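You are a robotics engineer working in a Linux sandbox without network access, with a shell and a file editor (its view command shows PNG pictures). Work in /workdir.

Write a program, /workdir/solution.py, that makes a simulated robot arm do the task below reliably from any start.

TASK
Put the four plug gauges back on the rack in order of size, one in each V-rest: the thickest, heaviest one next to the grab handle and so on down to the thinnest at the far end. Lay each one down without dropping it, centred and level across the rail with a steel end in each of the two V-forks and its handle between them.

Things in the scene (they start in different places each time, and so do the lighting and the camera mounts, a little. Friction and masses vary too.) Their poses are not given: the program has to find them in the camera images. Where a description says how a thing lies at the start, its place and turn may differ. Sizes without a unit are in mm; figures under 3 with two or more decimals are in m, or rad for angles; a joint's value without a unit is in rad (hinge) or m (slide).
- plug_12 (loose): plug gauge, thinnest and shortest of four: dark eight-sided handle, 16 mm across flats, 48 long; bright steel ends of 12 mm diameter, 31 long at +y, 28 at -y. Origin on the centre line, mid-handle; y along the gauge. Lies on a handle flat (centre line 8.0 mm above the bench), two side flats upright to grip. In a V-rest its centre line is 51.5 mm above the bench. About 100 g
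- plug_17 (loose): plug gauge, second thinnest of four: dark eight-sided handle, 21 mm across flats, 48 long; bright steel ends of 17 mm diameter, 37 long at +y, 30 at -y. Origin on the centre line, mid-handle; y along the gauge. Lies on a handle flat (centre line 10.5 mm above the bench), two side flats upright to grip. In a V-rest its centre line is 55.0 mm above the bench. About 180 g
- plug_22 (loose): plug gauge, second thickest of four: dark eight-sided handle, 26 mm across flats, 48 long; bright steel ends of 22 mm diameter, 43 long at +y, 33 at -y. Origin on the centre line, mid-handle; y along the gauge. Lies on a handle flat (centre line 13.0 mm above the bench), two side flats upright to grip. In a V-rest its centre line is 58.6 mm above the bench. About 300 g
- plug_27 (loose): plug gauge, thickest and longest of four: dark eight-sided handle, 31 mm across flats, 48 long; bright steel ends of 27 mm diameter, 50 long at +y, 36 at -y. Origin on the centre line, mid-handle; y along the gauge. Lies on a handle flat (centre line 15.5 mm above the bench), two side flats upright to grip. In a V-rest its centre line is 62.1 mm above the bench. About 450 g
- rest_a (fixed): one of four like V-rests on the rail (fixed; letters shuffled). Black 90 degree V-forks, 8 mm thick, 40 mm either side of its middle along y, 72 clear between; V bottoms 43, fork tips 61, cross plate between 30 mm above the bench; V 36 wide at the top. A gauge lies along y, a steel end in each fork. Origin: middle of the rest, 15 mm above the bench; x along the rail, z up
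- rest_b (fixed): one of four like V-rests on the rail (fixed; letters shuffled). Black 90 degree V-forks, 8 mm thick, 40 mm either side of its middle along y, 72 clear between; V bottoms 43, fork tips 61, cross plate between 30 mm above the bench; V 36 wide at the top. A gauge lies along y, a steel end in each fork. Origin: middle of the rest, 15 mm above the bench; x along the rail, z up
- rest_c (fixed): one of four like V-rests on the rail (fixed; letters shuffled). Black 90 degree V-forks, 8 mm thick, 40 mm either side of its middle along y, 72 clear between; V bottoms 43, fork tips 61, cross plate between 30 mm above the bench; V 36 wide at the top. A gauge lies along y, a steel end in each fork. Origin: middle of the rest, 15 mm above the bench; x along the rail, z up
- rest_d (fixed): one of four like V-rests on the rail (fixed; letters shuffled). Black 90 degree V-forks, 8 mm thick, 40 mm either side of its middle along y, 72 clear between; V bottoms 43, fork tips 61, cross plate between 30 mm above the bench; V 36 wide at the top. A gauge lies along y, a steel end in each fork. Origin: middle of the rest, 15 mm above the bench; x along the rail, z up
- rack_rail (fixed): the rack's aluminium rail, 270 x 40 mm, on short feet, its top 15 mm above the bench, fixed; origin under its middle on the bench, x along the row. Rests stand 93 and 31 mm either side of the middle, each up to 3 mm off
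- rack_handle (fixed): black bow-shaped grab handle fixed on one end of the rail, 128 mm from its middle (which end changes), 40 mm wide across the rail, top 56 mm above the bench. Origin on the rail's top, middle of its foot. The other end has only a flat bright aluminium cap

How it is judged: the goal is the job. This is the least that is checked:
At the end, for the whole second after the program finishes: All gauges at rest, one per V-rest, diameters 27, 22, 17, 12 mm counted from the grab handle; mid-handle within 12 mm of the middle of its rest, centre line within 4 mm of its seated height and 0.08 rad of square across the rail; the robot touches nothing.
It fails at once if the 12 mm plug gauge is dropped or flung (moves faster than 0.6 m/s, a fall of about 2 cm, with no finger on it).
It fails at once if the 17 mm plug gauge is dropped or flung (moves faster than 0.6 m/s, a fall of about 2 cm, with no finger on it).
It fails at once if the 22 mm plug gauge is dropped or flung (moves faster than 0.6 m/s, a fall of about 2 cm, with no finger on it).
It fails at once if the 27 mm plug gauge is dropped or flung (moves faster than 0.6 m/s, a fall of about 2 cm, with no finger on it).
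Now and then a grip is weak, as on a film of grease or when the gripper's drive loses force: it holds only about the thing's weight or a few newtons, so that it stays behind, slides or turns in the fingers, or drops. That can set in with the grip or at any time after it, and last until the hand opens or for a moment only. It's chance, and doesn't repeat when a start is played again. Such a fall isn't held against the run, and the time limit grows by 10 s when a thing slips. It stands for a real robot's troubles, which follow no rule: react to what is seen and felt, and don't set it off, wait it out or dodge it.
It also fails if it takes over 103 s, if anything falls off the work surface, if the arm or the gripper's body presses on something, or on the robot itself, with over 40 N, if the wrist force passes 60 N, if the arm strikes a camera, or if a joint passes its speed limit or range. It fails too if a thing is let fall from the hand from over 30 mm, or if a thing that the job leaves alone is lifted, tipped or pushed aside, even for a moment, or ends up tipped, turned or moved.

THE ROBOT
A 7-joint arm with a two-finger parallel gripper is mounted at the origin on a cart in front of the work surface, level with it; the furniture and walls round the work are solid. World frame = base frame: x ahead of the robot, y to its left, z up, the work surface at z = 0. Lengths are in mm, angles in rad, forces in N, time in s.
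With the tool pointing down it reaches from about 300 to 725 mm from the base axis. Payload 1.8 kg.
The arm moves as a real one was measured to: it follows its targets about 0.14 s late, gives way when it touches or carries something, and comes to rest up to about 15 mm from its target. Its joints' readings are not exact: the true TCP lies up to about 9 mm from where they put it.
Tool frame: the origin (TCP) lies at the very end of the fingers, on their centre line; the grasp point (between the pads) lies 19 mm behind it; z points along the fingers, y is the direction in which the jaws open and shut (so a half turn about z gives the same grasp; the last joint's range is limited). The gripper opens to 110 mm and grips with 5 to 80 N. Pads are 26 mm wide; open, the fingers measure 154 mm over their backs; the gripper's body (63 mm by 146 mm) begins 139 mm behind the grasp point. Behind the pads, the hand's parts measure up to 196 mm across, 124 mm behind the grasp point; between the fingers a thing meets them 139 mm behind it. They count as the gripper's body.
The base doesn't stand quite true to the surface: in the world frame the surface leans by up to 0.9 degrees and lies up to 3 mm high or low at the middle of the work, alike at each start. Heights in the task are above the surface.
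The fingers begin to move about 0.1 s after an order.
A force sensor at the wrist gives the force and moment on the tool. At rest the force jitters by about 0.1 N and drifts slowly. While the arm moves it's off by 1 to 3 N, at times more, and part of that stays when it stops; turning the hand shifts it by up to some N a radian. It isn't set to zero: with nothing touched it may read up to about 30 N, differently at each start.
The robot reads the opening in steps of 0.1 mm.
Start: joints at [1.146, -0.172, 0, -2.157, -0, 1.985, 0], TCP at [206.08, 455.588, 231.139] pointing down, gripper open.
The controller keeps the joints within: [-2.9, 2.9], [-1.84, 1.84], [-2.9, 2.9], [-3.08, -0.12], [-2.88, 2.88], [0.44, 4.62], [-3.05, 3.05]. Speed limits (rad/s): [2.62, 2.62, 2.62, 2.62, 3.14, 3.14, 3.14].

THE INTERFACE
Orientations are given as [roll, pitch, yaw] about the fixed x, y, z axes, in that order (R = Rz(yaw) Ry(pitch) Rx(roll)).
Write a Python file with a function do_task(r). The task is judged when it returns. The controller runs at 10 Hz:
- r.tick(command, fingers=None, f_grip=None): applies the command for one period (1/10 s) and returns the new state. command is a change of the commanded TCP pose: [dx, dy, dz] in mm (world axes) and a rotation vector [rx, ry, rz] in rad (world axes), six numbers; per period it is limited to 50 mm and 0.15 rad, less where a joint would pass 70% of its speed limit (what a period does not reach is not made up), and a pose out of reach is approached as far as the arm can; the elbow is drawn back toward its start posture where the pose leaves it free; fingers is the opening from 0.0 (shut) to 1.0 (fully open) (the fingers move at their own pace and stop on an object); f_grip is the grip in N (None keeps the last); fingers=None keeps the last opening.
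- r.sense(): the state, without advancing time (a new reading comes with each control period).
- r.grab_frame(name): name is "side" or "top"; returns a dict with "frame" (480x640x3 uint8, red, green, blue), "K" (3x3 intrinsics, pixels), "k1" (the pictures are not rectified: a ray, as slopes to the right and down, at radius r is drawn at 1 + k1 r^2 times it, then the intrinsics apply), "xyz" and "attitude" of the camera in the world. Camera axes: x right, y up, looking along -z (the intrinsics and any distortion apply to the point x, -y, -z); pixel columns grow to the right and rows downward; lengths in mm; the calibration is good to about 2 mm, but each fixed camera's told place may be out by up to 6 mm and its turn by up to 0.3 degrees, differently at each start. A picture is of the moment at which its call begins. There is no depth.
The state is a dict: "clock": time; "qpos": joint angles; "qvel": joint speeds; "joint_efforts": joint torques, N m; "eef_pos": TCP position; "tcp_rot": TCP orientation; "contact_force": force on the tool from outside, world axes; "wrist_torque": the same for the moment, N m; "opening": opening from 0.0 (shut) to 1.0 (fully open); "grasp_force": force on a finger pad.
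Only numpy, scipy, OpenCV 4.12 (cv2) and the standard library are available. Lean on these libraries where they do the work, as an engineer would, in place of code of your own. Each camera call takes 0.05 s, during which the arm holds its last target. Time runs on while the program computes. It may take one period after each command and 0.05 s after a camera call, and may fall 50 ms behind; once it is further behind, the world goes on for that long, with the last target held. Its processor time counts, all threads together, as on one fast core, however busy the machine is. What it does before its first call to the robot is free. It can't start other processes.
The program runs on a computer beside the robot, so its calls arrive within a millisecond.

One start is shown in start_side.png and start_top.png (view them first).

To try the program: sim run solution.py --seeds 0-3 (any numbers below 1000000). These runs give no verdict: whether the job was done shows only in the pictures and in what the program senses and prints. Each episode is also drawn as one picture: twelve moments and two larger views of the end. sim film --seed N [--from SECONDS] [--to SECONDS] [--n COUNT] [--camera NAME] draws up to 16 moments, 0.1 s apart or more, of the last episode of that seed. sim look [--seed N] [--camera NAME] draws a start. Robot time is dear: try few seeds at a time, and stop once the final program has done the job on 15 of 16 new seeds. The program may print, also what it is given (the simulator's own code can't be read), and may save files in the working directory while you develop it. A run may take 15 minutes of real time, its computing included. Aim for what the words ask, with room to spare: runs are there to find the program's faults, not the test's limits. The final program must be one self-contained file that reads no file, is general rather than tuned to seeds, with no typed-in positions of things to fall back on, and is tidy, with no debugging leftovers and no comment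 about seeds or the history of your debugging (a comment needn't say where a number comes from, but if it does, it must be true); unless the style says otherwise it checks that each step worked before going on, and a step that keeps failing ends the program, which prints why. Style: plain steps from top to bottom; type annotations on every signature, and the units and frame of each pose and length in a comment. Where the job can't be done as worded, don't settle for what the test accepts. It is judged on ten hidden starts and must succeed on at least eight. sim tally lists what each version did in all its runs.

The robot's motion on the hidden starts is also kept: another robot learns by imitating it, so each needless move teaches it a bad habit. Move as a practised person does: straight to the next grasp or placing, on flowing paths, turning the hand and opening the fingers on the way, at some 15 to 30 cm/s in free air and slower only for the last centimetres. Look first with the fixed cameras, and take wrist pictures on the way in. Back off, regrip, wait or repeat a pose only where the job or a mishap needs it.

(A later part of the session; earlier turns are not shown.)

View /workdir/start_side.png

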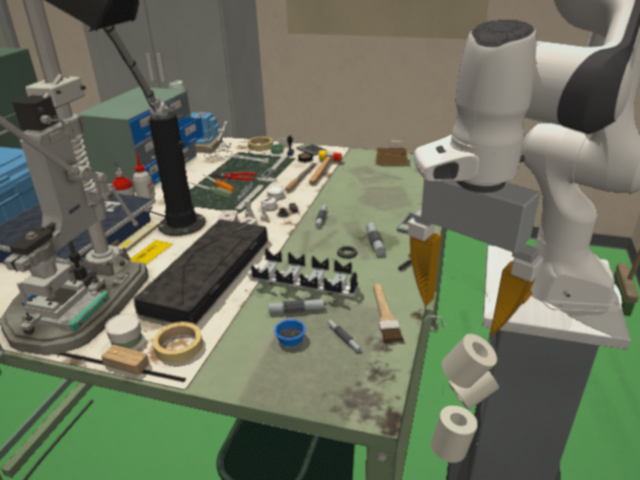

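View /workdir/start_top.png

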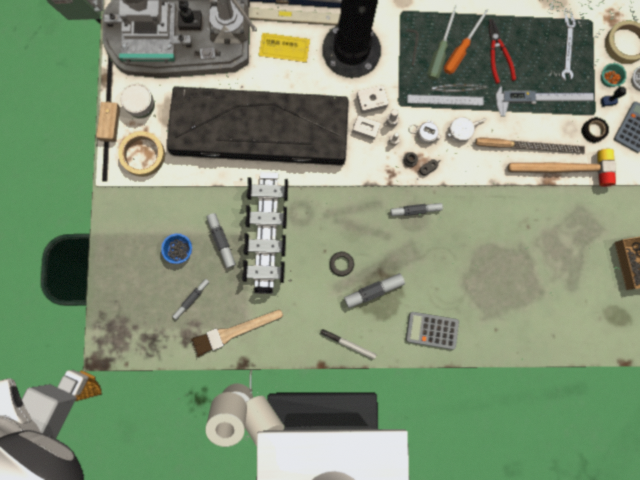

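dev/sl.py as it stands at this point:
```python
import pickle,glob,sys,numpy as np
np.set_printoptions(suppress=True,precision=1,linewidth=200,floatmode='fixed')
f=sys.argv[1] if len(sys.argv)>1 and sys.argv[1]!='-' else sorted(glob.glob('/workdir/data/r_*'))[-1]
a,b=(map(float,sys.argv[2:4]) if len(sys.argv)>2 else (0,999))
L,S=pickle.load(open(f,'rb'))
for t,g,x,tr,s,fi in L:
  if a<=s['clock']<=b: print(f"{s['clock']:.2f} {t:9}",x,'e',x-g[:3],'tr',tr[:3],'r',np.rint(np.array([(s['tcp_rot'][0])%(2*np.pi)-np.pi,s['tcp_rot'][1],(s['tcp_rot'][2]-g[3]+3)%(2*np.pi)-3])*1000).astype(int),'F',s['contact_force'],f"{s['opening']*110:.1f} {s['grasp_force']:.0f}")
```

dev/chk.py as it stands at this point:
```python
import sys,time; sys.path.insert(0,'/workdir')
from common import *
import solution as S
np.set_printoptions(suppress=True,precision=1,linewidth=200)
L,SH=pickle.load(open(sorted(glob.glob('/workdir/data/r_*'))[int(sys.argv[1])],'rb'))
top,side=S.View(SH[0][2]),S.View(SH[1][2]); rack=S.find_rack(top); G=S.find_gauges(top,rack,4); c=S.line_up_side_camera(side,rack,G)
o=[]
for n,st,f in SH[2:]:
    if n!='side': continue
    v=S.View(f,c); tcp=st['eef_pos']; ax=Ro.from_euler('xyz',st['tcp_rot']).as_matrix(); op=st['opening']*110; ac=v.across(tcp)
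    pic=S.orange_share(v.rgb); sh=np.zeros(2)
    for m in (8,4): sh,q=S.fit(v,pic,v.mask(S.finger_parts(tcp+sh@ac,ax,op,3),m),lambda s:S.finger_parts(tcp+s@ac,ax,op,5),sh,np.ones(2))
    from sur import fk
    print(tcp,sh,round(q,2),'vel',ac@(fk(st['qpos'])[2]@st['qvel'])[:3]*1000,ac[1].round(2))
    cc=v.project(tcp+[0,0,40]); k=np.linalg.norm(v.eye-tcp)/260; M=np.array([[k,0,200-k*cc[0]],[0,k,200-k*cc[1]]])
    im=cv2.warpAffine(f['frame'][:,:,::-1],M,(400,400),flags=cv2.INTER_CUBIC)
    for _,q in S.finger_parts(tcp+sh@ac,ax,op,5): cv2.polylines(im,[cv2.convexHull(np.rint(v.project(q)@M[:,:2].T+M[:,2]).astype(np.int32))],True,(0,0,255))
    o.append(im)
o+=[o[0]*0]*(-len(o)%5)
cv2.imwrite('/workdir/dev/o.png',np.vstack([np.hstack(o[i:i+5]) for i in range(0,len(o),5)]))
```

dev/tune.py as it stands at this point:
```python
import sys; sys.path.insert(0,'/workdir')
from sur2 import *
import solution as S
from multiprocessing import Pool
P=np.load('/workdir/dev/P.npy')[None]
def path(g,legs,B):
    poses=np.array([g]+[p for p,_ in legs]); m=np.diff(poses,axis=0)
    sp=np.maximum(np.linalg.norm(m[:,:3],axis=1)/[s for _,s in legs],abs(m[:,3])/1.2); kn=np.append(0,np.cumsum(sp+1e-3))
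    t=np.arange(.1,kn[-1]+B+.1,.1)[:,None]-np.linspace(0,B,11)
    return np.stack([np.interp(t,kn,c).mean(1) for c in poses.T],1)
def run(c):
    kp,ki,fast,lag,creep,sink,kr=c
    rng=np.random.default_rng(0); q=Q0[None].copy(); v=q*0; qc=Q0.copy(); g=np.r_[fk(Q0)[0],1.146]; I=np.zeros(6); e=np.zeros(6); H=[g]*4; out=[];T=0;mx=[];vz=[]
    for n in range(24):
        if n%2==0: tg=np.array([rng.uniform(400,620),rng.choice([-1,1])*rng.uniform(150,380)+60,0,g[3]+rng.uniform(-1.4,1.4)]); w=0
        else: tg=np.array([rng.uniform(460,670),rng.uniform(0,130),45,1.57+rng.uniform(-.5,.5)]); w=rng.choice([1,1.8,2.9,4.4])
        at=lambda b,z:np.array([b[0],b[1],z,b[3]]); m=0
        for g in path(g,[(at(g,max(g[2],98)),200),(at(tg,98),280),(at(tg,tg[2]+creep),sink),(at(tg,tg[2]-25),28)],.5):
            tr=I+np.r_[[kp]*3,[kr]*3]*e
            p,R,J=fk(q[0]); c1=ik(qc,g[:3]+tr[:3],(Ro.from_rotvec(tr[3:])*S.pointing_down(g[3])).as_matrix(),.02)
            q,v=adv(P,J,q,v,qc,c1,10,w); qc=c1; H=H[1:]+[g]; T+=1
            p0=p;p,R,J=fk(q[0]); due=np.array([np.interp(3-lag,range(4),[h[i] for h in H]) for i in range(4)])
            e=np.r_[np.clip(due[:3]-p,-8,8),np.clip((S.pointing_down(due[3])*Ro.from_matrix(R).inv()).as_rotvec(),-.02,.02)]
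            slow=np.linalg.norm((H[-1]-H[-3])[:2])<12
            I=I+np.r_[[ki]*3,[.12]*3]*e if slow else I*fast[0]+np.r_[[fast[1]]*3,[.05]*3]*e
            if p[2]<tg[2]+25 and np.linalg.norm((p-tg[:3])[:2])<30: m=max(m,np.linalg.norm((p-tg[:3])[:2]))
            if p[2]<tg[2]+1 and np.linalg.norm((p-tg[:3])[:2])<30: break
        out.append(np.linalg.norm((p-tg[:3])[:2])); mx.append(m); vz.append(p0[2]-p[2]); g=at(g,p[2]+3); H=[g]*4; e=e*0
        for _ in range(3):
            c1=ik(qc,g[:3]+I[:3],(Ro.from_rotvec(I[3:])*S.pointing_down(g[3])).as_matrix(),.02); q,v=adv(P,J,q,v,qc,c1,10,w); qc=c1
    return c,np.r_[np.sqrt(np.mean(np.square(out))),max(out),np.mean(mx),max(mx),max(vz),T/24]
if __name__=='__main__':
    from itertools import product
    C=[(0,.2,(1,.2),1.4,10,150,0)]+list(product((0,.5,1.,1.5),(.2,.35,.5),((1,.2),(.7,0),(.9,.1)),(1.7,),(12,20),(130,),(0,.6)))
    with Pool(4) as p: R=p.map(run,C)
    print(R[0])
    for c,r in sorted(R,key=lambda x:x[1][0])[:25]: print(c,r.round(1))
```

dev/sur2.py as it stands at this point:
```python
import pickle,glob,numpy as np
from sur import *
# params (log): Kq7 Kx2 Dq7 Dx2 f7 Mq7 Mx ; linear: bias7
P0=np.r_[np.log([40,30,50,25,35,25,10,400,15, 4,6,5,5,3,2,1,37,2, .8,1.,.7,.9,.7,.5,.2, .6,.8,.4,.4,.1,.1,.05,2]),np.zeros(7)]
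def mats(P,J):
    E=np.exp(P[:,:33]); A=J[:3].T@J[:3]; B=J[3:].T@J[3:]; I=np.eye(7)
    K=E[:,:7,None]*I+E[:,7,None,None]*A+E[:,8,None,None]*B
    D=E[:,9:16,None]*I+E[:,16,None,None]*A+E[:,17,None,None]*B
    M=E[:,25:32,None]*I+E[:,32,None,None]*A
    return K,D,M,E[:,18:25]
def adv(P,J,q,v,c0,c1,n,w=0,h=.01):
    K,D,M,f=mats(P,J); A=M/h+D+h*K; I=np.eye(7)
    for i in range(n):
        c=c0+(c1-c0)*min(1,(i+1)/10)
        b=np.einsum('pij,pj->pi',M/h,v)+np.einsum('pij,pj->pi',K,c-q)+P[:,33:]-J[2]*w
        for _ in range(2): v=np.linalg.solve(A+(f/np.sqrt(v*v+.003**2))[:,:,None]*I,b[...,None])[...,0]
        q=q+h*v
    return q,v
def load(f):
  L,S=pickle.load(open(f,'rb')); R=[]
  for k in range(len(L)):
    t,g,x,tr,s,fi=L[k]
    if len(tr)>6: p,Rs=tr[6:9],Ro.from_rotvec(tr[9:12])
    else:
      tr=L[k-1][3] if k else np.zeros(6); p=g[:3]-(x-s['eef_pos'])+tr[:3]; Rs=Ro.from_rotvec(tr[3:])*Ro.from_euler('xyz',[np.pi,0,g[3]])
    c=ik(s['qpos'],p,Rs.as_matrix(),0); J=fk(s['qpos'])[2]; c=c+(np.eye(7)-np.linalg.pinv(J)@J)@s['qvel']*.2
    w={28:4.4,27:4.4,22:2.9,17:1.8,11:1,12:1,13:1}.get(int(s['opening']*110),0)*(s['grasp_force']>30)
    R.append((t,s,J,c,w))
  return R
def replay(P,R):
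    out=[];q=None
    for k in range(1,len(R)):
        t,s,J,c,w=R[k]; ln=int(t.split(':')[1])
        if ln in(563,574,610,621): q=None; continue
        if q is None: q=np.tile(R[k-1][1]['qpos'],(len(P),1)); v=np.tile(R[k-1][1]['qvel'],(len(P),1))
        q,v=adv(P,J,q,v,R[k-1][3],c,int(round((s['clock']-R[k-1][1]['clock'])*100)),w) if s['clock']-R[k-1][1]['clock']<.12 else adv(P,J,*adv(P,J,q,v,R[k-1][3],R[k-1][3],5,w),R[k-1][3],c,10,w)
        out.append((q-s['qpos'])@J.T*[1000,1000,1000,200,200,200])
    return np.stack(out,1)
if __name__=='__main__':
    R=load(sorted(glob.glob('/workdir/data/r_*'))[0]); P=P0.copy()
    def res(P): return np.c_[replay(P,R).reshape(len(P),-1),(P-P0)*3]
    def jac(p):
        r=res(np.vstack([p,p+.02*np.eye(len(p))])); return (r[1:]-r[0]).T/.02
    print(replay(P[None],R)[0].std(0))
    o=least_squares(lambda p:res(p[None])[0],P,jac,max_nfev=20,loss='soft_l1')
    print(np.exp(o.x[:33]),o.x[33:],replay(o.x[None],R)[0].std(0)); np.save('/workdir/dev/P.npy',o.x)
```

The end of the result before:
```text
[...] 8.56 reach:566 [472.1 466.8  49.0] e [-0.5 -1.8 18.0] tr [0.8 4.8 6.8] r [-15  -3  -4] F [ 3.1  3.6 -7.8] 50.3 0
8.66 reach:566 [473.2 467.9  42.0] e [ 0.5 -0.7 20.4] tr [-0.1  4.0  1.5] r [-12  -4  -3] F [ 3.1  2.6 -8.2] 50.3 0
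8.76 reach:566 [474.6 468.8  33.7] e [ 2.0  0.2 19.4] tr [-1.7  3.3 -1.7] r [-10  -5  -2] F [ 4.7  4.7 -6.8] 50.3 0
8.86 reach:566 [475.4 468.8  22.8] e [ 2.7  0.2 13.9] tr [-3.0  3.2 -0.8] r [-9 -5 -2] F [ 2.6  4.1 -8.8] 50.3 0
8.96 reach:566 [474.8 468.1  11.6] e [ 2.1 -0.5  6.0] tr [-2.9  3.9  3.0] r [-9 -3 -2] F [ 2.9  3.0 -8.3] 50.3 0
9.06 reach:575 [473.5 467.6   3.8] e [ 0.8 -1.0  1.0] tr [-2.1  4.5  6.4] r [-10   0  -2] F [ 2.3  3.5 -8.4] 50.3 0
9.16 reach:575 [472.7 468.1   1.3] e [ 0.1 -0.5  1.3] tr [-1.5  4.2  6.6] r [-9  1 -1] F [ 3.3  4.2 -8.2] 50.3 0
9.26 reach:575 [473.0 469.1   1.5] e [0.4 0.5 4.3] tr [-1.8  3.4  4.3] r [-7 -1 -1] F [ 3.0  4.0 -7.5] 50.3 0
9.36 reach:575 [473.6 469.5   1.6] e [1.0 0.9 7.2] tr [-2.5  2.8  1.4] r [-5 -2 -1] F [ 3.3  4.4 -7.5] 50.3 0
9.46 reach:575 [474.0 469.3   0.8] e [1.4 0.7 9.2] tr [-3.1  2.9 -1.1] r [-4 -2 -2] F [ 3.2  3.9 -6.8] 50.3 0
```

```bash
cd /workdir; python3 dev/sl.py data/r_1799215848.68.pkl | grep -E "place:6(1[7-9]|[23])|move_f" | head -90; python3 dev/chk.py 3
```

```text
3.35 move_fingers:588 [491.7 268.0   0.2] e [0.1 0.9 0.1] tr [-2.3  7.2  2.0] r [ 1  7 -1] F [ 0.1 -3.6 -3.2] 47.2 1
3.45 move_fingers:588 [492.5 269.9   0.3] e [0.9 2.8 0.3] tr [-2.3  7.2  2.0] r [-2  4  0] F [-4.0 -2.6 -5.5] 21.5 1
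3.55 move_fingers:588 [492.2 271.0   0.2] e [0.6 3.9 0.1] tr [-2.3  7.2  2.0] r [-2  1  1] F [ 0.2 -3.0 -2.5] 18.4 40
6.10 place:617 [581.2   9.0  62.6] e [-5.1 -1.5  3.4] tr [ 7.5  3.2 10.2] r [ 3 14 11] F [-0.5 -1.7 -9.4] 18.4 40
6.20 place:617 [582.2  11.0  59.2] e [-4.1  0.5  4.0] tr [7.5 1.5 8.1] r [ 4 12 12] F [ 0.2 -1.1 -9.4] 18.4 40
6.30 place:630 [583.7  11.8  58.3] e [-2.6  1.3  5.9] tr [7.0 0.6 4.4] r [ 3  9 12] F [ 0.5 -1.6 -8.7] 18.4 40
6.40 place:630 [585.0  10.9  57.2] e [-1.2  0.4  7.7] tr [6.1 1.2 1.7] r [1 7 9] F [-0.7 -1.9 -8.4] 18.4 40
6.50 place:630 [586.1   9.3  54.3] e [-0.2 -1.2  7.6] tr [5.3 2.7 1.2] r [-1  6  6] F [-0.1 -2.3 -8.1] 18.4 40
6.60 place:630 [586.6   8.5  49.5] e [ 0.3 -2.0  5.6] tr [4.8 3.8 2.6] r [0 6 5] F [-0.5 -3.0 -8.8] 18.4 40
6.70 place:630 [588.2   8.6  46.9] e [ 2.0 -1.9  5.8] tr [3.1 4.1 2.2] r [-3  4  4] F [-2.9 -2.5 -1.3] 18.4 40
6.80 place:630 [588.2   8.9  46.9] e [ 2.8 -2.0  8.5] tr [3.1 4.1 2.2] r [-2  2  3] F [-2.4 -3.5  2.1] 18.4 40
6.90 move_fingers:588 [588.7   6.9  45.3] e [ 0.0 -0.0  0.1] tr [-0.1  4.0  2.0] r [-2  1  2] F [-2.0 -3.0 -0.9] 18.4 40
7.00 move_fingers:588 [588.6   7.7  45.1] e [-0.1  0.8 -0.1] tr [-0.1  4.0  2.0] r [-1 -1  3] F [ 0.3 -1.9 -6.1] 29.7 0
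10.25 move_fingers:588 [ 447.7 -150.7   -0.1] e [-0.1 -0.0  0.2] tr [-0.4 -1.5  2.0] r [-1  4  0] F [-3.5 -0.9  3.6] 38.2 5
10.35 move_fingers:588 [ 448.8 -150.9    0.8] e [ 1.1 -0.2  1.1] tr [-0.4 -1.5  2.0] r [-3  5  0] F [ 0.8 -1.8 -6.3] 13.2 33
10.45 move_fingers:588 [ 448.8 -151.1    0.8] e [ 1.0 -0.4  1.1] tr [-0.4 -1.5  2.0] r [-4  4 -1] F [-0.2 -1.1 -5.7] 13.2 40
12.90 place:617 [645.3  -3.8  63.1] e [-4.2  2.8  3.8] tr [ 6.2 -4.6  9.3] r [15 -7  8] F [-0.6 -1.0 -8.1] 13.2 40
13.00 place:617 [647.0  -6.2  58.7] e [-2.5  0.4  3.6] tr [ 5.4 -2.8  8.0] r [12 -6  4] F [ 0.0 -2.1 -8.2] 13.2 40
13.10 place:630 [648.3  -7.7  57.7] e [-1.3 -1.1  5.4] tr [ 4.7 -1.3  4.4] r [ 9 -6  3] F [ 0.1 -1.7 -7.4] 13.2 40
13.20 place:630 [649.3  -7.4  57.8] e [-0.2 -0.8  8.3] tr [ 3.9 -1.4  0.5] r [ 6 -7  3] F [-0.1 -2.1 -7.1] 13.2 40
13.30 place:630 [650.3  -5.8  56.0] e [0.7 0.8 9.3] tr [ 3.0 -2.8 -1.3] r [ 4 -7  3] F [-0.6 -1.0 -6.5] 13.2 40
13.40 place:630 [650.9  -4.4  51.5] e [1.4 2.2 7.5] tr [ 2.1 -4.4 -0.5] r [ 4 -7  4] F [ 0.2 -1.6 -7.1] 13.2 40
13.50 place:630 [652.8  -4.9  46.4] e [3.3 1.7 5.2] tr [-0.1 -4.4  1.2] r [ 0 -6  3] F [ 1.3 -1.9 -5.7] 13.2 40
13.60 place:630 [653.8  -5.4  45.2] e [4.3 1.2 6.9] tr [-1.8 -4.2 -0.6] r [-3 -7  3] F [-2.4 -1.8 -0.3] 13.2 40
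13.70 place:630 [653.7  -5.5  45.1] e [5.0 0.7 9.6] tr [-1.8 -4.2 -0.6] r [-2 -7  3] F [-1.5 -1.1  0.5] 13.2 40
13.80 move_fingers:588 [653.5  -5.4  44.9] e [0.0 0.1 0.1] tr [-3.4 -2.5  2.0] r [-3 -6  3] F [-0.7 -1.8 -1.9] 13.2 40
13.90 move_fingers:588 [653.4  -5.2  44.8] e [-0.1  0.3  0.0] tr [-3.4 -2.5  2.0] r [-3 -6  3] F [ 0.3 -1.6 -6.4] 24.5 0
17.05 move_fingers:588 [ 585.3 -253.9    0.8] e [-0.0 -0.0 -0.0] tr [0.2 1.4 2.0] r [3 3 0] F [-1.4 -0.7 -2.1] 44.1 2
17.15 move_fingers:588 [ 587.1 -254.0    1.1] e [ 1.7 -0.1  0.3] tr [0.2 1.4 2.0] r [-2  4 -1] F [-0.4 -1.5 -4.7] 23.4 40
17.25 move_fingers:588 [ 587.1 -254.0    1.1] e [ 1.7 -0.1  0.3] tr [0.2 1.4 2.0] r [-2  4 -1] F [-0.5 -0.9 -4.7] 23.4 40
19.80 place:617 [524.2  36.8  73.7] e [-4.2 -0.4  8.8] tr [ 4.6 -1.1  5.5] r [12 -5 10] F [-0.6 -1.7 -8.7] 23.4 40
19.90 place:617 [524.3  36.6  68.8] e [-4.0 -0.7  9.3] tr [ 5.2 -0.1  3.0] r [11 -4  6] F [-1.6 -1.5 -9.2] 23.4 40
20.00 place:617 [526.1  37.1  64.1] e [-2.2 -0.2  7.9] tr [ 4.3 -0.4  1.3] r [ 8 -5  4] F [-0.5 -2.8 -8.6] 23.4 40
20.10 place:617 [527.4  38.1  58.9] e [-0.9  0.9  5.4] tr [ 3.5 -1.4  1.6] r [ 7 -5  4] F [-0.1 -1.6 -9.2] 23.4 40
20.20 place:630 [527.9  38.9  53.7] e [-0.4  1.7  3.1] tr [ 3.2 -2.4  3.6] r [ 8 -4  4] F [ 0.2 -0.7 -9.2] 23.4 40
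20.30 place:630 [528.7  38.7  50.0] e [0.4 1.5 2.2] tr [ 2.4 -2.6  4.9] r [ 8 -4  3] F [ 1.0 -2.1 -7.8] 23.4 40
20.40 place:630 [529.8  37.5  48.7] e [1.5 0.3 3.7] tr [ 1.2 -1.7  3.9] r [ 5 -5  2] F [ 0.7 -1.7 -8.5] 23.4 40
20.50 place:630 [530.1  36.7  48.1] e [ 1.8 -0.5  5.8] tr [ 0.6 -0.9  2.0] r [ 4 -4  1] F [ 0.4 -1.7 -8.1] 23.4 40
20.60 place:630 [530.7  36.5  47.2] e [ 2.4 -0.7  7.7] tr [-0.4 -0.7 -0.2] r [ 0 -5  1] F [ 1.0 -2.0 -7.0] 23.4 40
20.70 place:630 [532.1  36.5  45.8] e [ 3.2 -0.5  9.1] tr [-0.4 -0.7 -0.2] r [-6 -6  0] F [-2.8 -1.8  5.5] 23.4 40
20.80 place:630 [532.1  36.5  45.7] e [ 3.9 -0.8 11.9] tr [-0.4 -0.7 -0.2] r [-6 -5  0] F [-3.4 -3.0  3.6] 23.4 40
20.90 move_fingers:588 [531.9  36.9  46.0] e [ 0.0 -0.0  0.1] tr [-2.1 -0.1  2.0] r [-6 -5  0] F [-2.8 -3.1  0.1] 23.4 40
21.00 move_fingers:588 [531.8  37.4  45.9] e [-0.1  0.5  0.1] tr [-2.1 -0.1  2.0] r [-6 -4  1] F [-0.0 -1.7 -6.1] 34.8 0
24.55 move_fingers:588 [576.5 368.5   0.5] e [ 0.2 -0.1  0.2] tr [-1.8  1.2  2.0] r [-8  5  7] F [-1.8 -3.2 -0.4] 49.8 3
24.65 move_fingers:588 [577.7 368.2   0.9] e [ 1.4 -0.4  0.6] tr [-1.8  1.2  2.0] r [-10   4   6] F [ 0.5 -2.0 -4.0] 28.5 41
24.75 move_fingers:588 [577.7 368.2   0.8] e [ 1.4 -0.5  0.6] tr [-1.8  1.2  2.0] r [-10   4   5] F [-0.6 -1.7 -3.3] 28.5 41
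27.40 place:617 [467.9  63.3  70.8] e [-4.4  2.2  5.1] tr [ 5.1 -1.1  9.8] r [12  9 -6] F [ -1.2  -1.8 -11.3] 28.5 40
27.50 place:617 [467.3  63.2  67.8] e [-5.0  2.1  7.4] tr [ 6.4 -2.3  6.6] r [ 9  7 -5] F [ -0.4  -1.7 -11.3] 28.5 40
27.60 place:617 [469.1  62.5  65.5] e [-3.2  1.4  8.4] tr [ 5.7 -2.1  2.7] r [ 5  5 -4] F [ -0.7  -2.2 -10.7] 28.5 40
27.70 place:617 [471.5  60.9  61.8] e [-0.8 -0.2  7.5] tr [ 4.0 -0.8  1.4] r [ 2  4 -3] F [ -0.0  -1.9 -10.3] 28.5 40
27.80 place:630 [472.7  59.3  56.2] e [ 0.4 -1.8  4.7] tr [2.9 0.9 3.3] r [ 1  6 -3] F [  0.8  -3.0 -10.9] 28.5 40
27.90 place:630 [472.2  58.8  50.2] e [-0.1 -2.2  1.5] tr [3.3 1.8 6.6] r [ 2  9 -3] F [  0.1  -1.7 -10.8] 28.5 40
28.00 place:630 [474.4  59.4  47.9] e [ 2.0 -1.7  2.0] tr [1.2 1.7 6.8] r [-3  7 -2] F [ 1.7 -2.1 -9.8] 28.5 40
28.10 place:630 [474.8  59.9  47.7] e [ 2.5 -1.1  4.6] tr [0.3 1.5 4.7] r [-4  6 -1] F [ 1.0 -2.6 -9.1] 28.5 40
28.20 place:630 [475.0  60.1  47.5] e [ 2.1 -0.7  7.3] tr [0.3 1.5 4.7] r [-5  5  0] F [ 1.1 -2.6 -8.3] 28.5 40
28.30 place:630 [475.8  60.0  46.7] e [ 2.2 -0.6  9.3] tr [0.3 1.5 4.7] r [-8  3  1] F [ 0.8 -2.6 -6.3] 28.5 40
28.40 place:630 [475.9  59.9  46.6] e [ 1.8 -0.4 11.9] tr [0.3 1.5 4.7] r [-9  3  2] F [-2.1 -2.2 -0.4] 28.5 40
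28.50 move_fingers:588 [475.8  60.3  46.7] e [ 0.0 -0.0  0.0] tr [-0.7  0.8  2.0] r [-9  3  2] F [-2.3 -1.9  0.0] 28.5 40
28.60 move_fingers:588 [475.8  60.2  46.7] e [ 0.0 -0.1  0.0] tr [-0.7  0.8  2.0] r [-8  3  2] F [ 0.0 -1.7 -6.4] 39.8 0
[206.593 455.591 230.972] [-4.974 -0.634] 0.98 vel [ 0.238 -0.788] [-0.   -0.61  0.79]
[474.775 277.095  93.033] [-1.267  0.12 ] 0.95 vel [-61.912 -64.783] [ 0.18 -0.57  0.8 ]
[578.157  14.806  79.138] [0.474 1.036] 0.88 vel [-12.253 -69.319] [ 0.16 -0.47  0.87]
[ 449.508 -141.098   86.573] [ 0.494 -5.405] 0.96 vel [ 51.66  -70.355] [ 0.09 -0.45  0.89]
[641.063   3.227  83.383] [-0.049 -2.298] 0.91 vel [-18.851 -95.24 ] [ 0.17 -0.45  0.87]
[ 584.27  -243.931   96.363] [ 0.431 -5.051] 0.95 vel [ 27.778 -58.94 ] [ 0.11 -0.4   0.91]
[526.43   40.102  89.465] [-0.55  -0.091] 0.79 vel [ 24.913 -82.002] [ 0.14 -0.48  0.86]
[562.694 372.447  90.094] [-1.64   0.162] 0.97 vel [ -23.694 -122.179] [ 0.26 -0.56  0.78]
[471.304  71.502  85.835] [-0.571  0.843] 0.7 vel [ 54.197 -50.335] [ 0.13 -0.51  0.85]
```

```bash
cd /workdir; sed -i 's/if ln in(563,574,610,621)/if ln in(575,588,630)/; s#R=load(sorted(glob.glob(./workdir/data/r_\*.))\[0\]); P=P0.copy()#R=load("/workdir/data/r_1799215848.68.pkl"); R[-1]=("x:575",)+R[-1][1:]; R2=load("/workdir/data/r_1799215836.20.pkl"); R2[0]=("x:575",)+R2[0][1:]; R+=R2; P=P0.copy()#' dev/sur2.py; OMP_NUM_THREADS=1 python3 dev/sur2.py
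python3 - <<'E'
s=open('/workdir/dev/tune.py').read()
s=s.replace("kp,ki,fast,lag,creep,sink,kr=c","kp,ki,kpz,kiz,lag,kd,kr=c; fast=(.7,0); creep=18; sink=140; osc=[]")
s=s.replace("np.r_[[kp]*3,[kr]*3]*e","np.r_[kp,kp,kpz,[kr]*3]*e+np.r_[[kd]*3,0,0,0]*(e-ep); ep=e").replace("np.r_[[ki]*3,[.12]*3]","np.r_[ki,ki,kiz,[.12]*3]").replace("mx=[];","mx=[];ep=e;").replace(",98)",",106)").replace("),200),","),140),")
s=s.replace("            if p[2]<tg[2]+25 and","            if p[2]<tg[2]+50 and np.linalg.norm((p-tg[:3])[:2])<30: osc.append(np.linalg.norm(p-2*p0+pp))\n            pp=p0\n            if p[2]<tg[2]+25 and")
s=s.replace("max(vz),T/24","max(vz),min(vz),np.sqrt(np.mean(np.square(osc))),T/24")
a=s.index("    C=["); b=s.index("    with Pool")
s=s[:a]+"    C=[(.8,.22,.8,.22,1.7,0,.5)]+[(kp,ki,*z,lag,kd,.5) for kp,ki,z,lag,kd in product((.4,.7,1.),(.18,.28),((0,.1),(.3,.1),(.3,.2)),(1.4,1.7),(0,.5,1.))]\n"+s[b:]
s=s.replace("key=lambda x:x[1][0]","key=lambda x:x[1][0]+x[1][6]")
open('/workdir/dev/tune.py','w').write(s)
E
OMP_NUM_THREADS=1 python3 dev/tune.py
```

```text
[4.087 4.746 4.124 1.101 1.522 2.419]
[ 519.683   73.225 1215.109   23.284  165.286   99.64    21.79   336.961   38.699   67.844   13.412  147.722    7.158    9.57    11.694    2.61    24.33     5.819    2.631    2.18     3.26     1.101
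    4.757    1.585    0.963    6.415    2.114   16.379    0.282    0.096    0.92     0.233    5.717] [ 0.092  1.596  0.276 -0.438 -0.215  0.326 -0.113] [1.288 1.171 2.006 0.562 0.556 0.379]
((0.8, 0.22, 0.8, 0.22, 1.7, 0, 0.5), array([ 1.013,  2.034,  2.458,  4.273,  4.009,  1.026,  2.571, 32.667]))
(1.0, 0.28, 0.3, 0.2, 1.7, 0.5, 0.5) [ 0.7  1.7  2.2  4.   3.7  2.   2.5 33.1]
(1.0, 0.28, 0.3, 0.2, 1.7, 0, 0.5) [ 0.7  1.9  2.3  3.4  3.8  1.8  2.5 33. ]
(1.0, 0.28, 0, 0.1, 1.7, 0.5, 0.5) [ 0.7  1.6  2.2  4.2  3.3  1.6  2.6 33. ]
(1.0, 0.28, 0.3, 0.1, 1.7, 0, 0.5) [ 0.7  1.4  2.3  3.4  3.4  1.3  2.6 32.8]
(1.0, 0.18, 0.3, 0.2, 1.7, 0, 0.5) [ 0.8  2.   2.2  3.6  3.9  1.9  2.5 33. ]
(1.0, 0.18, 0, 0.1, 1.7, 0, 0.5) [ 0.8  2.   2.3  4.2  3.5  1.5  2.5 33.1]
(1.0, 0.18, 0, 0.1, 1.7, 0.5, 0.5) [ 0.8  1.7  2.2  4.2  3.2  1.6  2.6 33. ]
(1.0, 0.28, 0, 0.1, 1.7, 0, 0.5) [ 0.8  1.9  2.4  4.2  3.4  1.4  2.5 33.1]
(1.0, 0.18, 0.3, 0.2, 1.7, 0.5, 0.5) [ 0.8  1.7  2.1  4.1  3.6  2.1  2.6 33. ]
(1.0, 0.28, 0.3, 0.2, 1.7, 1.0, 0.5) [ 0.7  1.8  2.2  4.5  3.3  2.2  2.6 33. ]
(1.0, 0.28, 0.3, 0.1, 1.7, 0.5, 0.5) [ 0.8  1.7  2.2  4.   3.3  1.7  2.6 32.7]
(1.0, 0.28, 0.3, 0.1, 1.7, 1.0, 0.5) [ 0.7  1.5  2.2  4.5  3.   1.4  2.7 32.6]
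(1.0, 0.18, 0.3, 0.1, 1.7, 0, 0.5) [ 0.8  1.7  2.2  3.6  3.5  1.4  2.6 32.7]
(1.0, 0.18, 0.3, 0.1, 1.7, 0.5, 0.5) [ 0.8  1.8  2.1  4.1  3.3  1.7  2.6 32.7]
(1.0, 0.18, 0, 0.1, 1.7, 1.0, 0.5) [ 0.8  1.4  2.2  4.5  3.   1.4  2.7 33. ]
(1.0, 0.28, 0, 0.1, 1.4, 0.5, 0.5) [ 0.8  1.7  2.2  4.   3.1  1.4  2.7 32.4]
(1.0, 0.28, 0.3, 0.2, 1.4, 0, 0.5) [ 0.7  1.6  2.3  3.2  3.9  0.9  2.7 32.7]
(0.7, 0.28, 0.3, 0.2, 1.7, 0.5, 0.5) [ 0.9  1.8  2.4  4.6  3.4  2.1  2.5 33.1]
(1.0, 0.18, 0.3, 0.1, 1.7, 1.0, 0.5) [ 0.8  1.3  2.2  4.6  3.   1.5  2.7 32.6]
(1.0, 0.28, 0, 0.1, 1.7, 1.0, 0.5) [ 0.8  1.6  2.3  4.4  2.9  1.4  2.7 32.8]
(1.0, 0.18, 0.3, 0.2, 1.7, 1.0, 0.5) [ 0.8  1.9  2.1  4.6  3.3  2.3  2.6 33. ]
(0.7, 0.28, 0, 0.1, 1.7, 0.5, 0.5) [ 0.9  1.9  2.4  4.9  3.1  1.5  2.5 33. ]
(1.0, 0.28, 0, 0.1, 1.4, 0, 0.5) [ 0.8  1.6  2.3  3.8  3.3  1.3  2.7 32.5]
(1.0, 0.18, 0, 0.1, 1.4, 0, 0.5) [ 0.8  1.7  2.3  3.8  3.3  1.3  2.6 32.5]
(0.7, 0.28, 0, 0.1, 1.7, 1.0, 0.5) [ 0.8  1.7  2.4  4.9  2.9  1.4  2.6 33. ]
```

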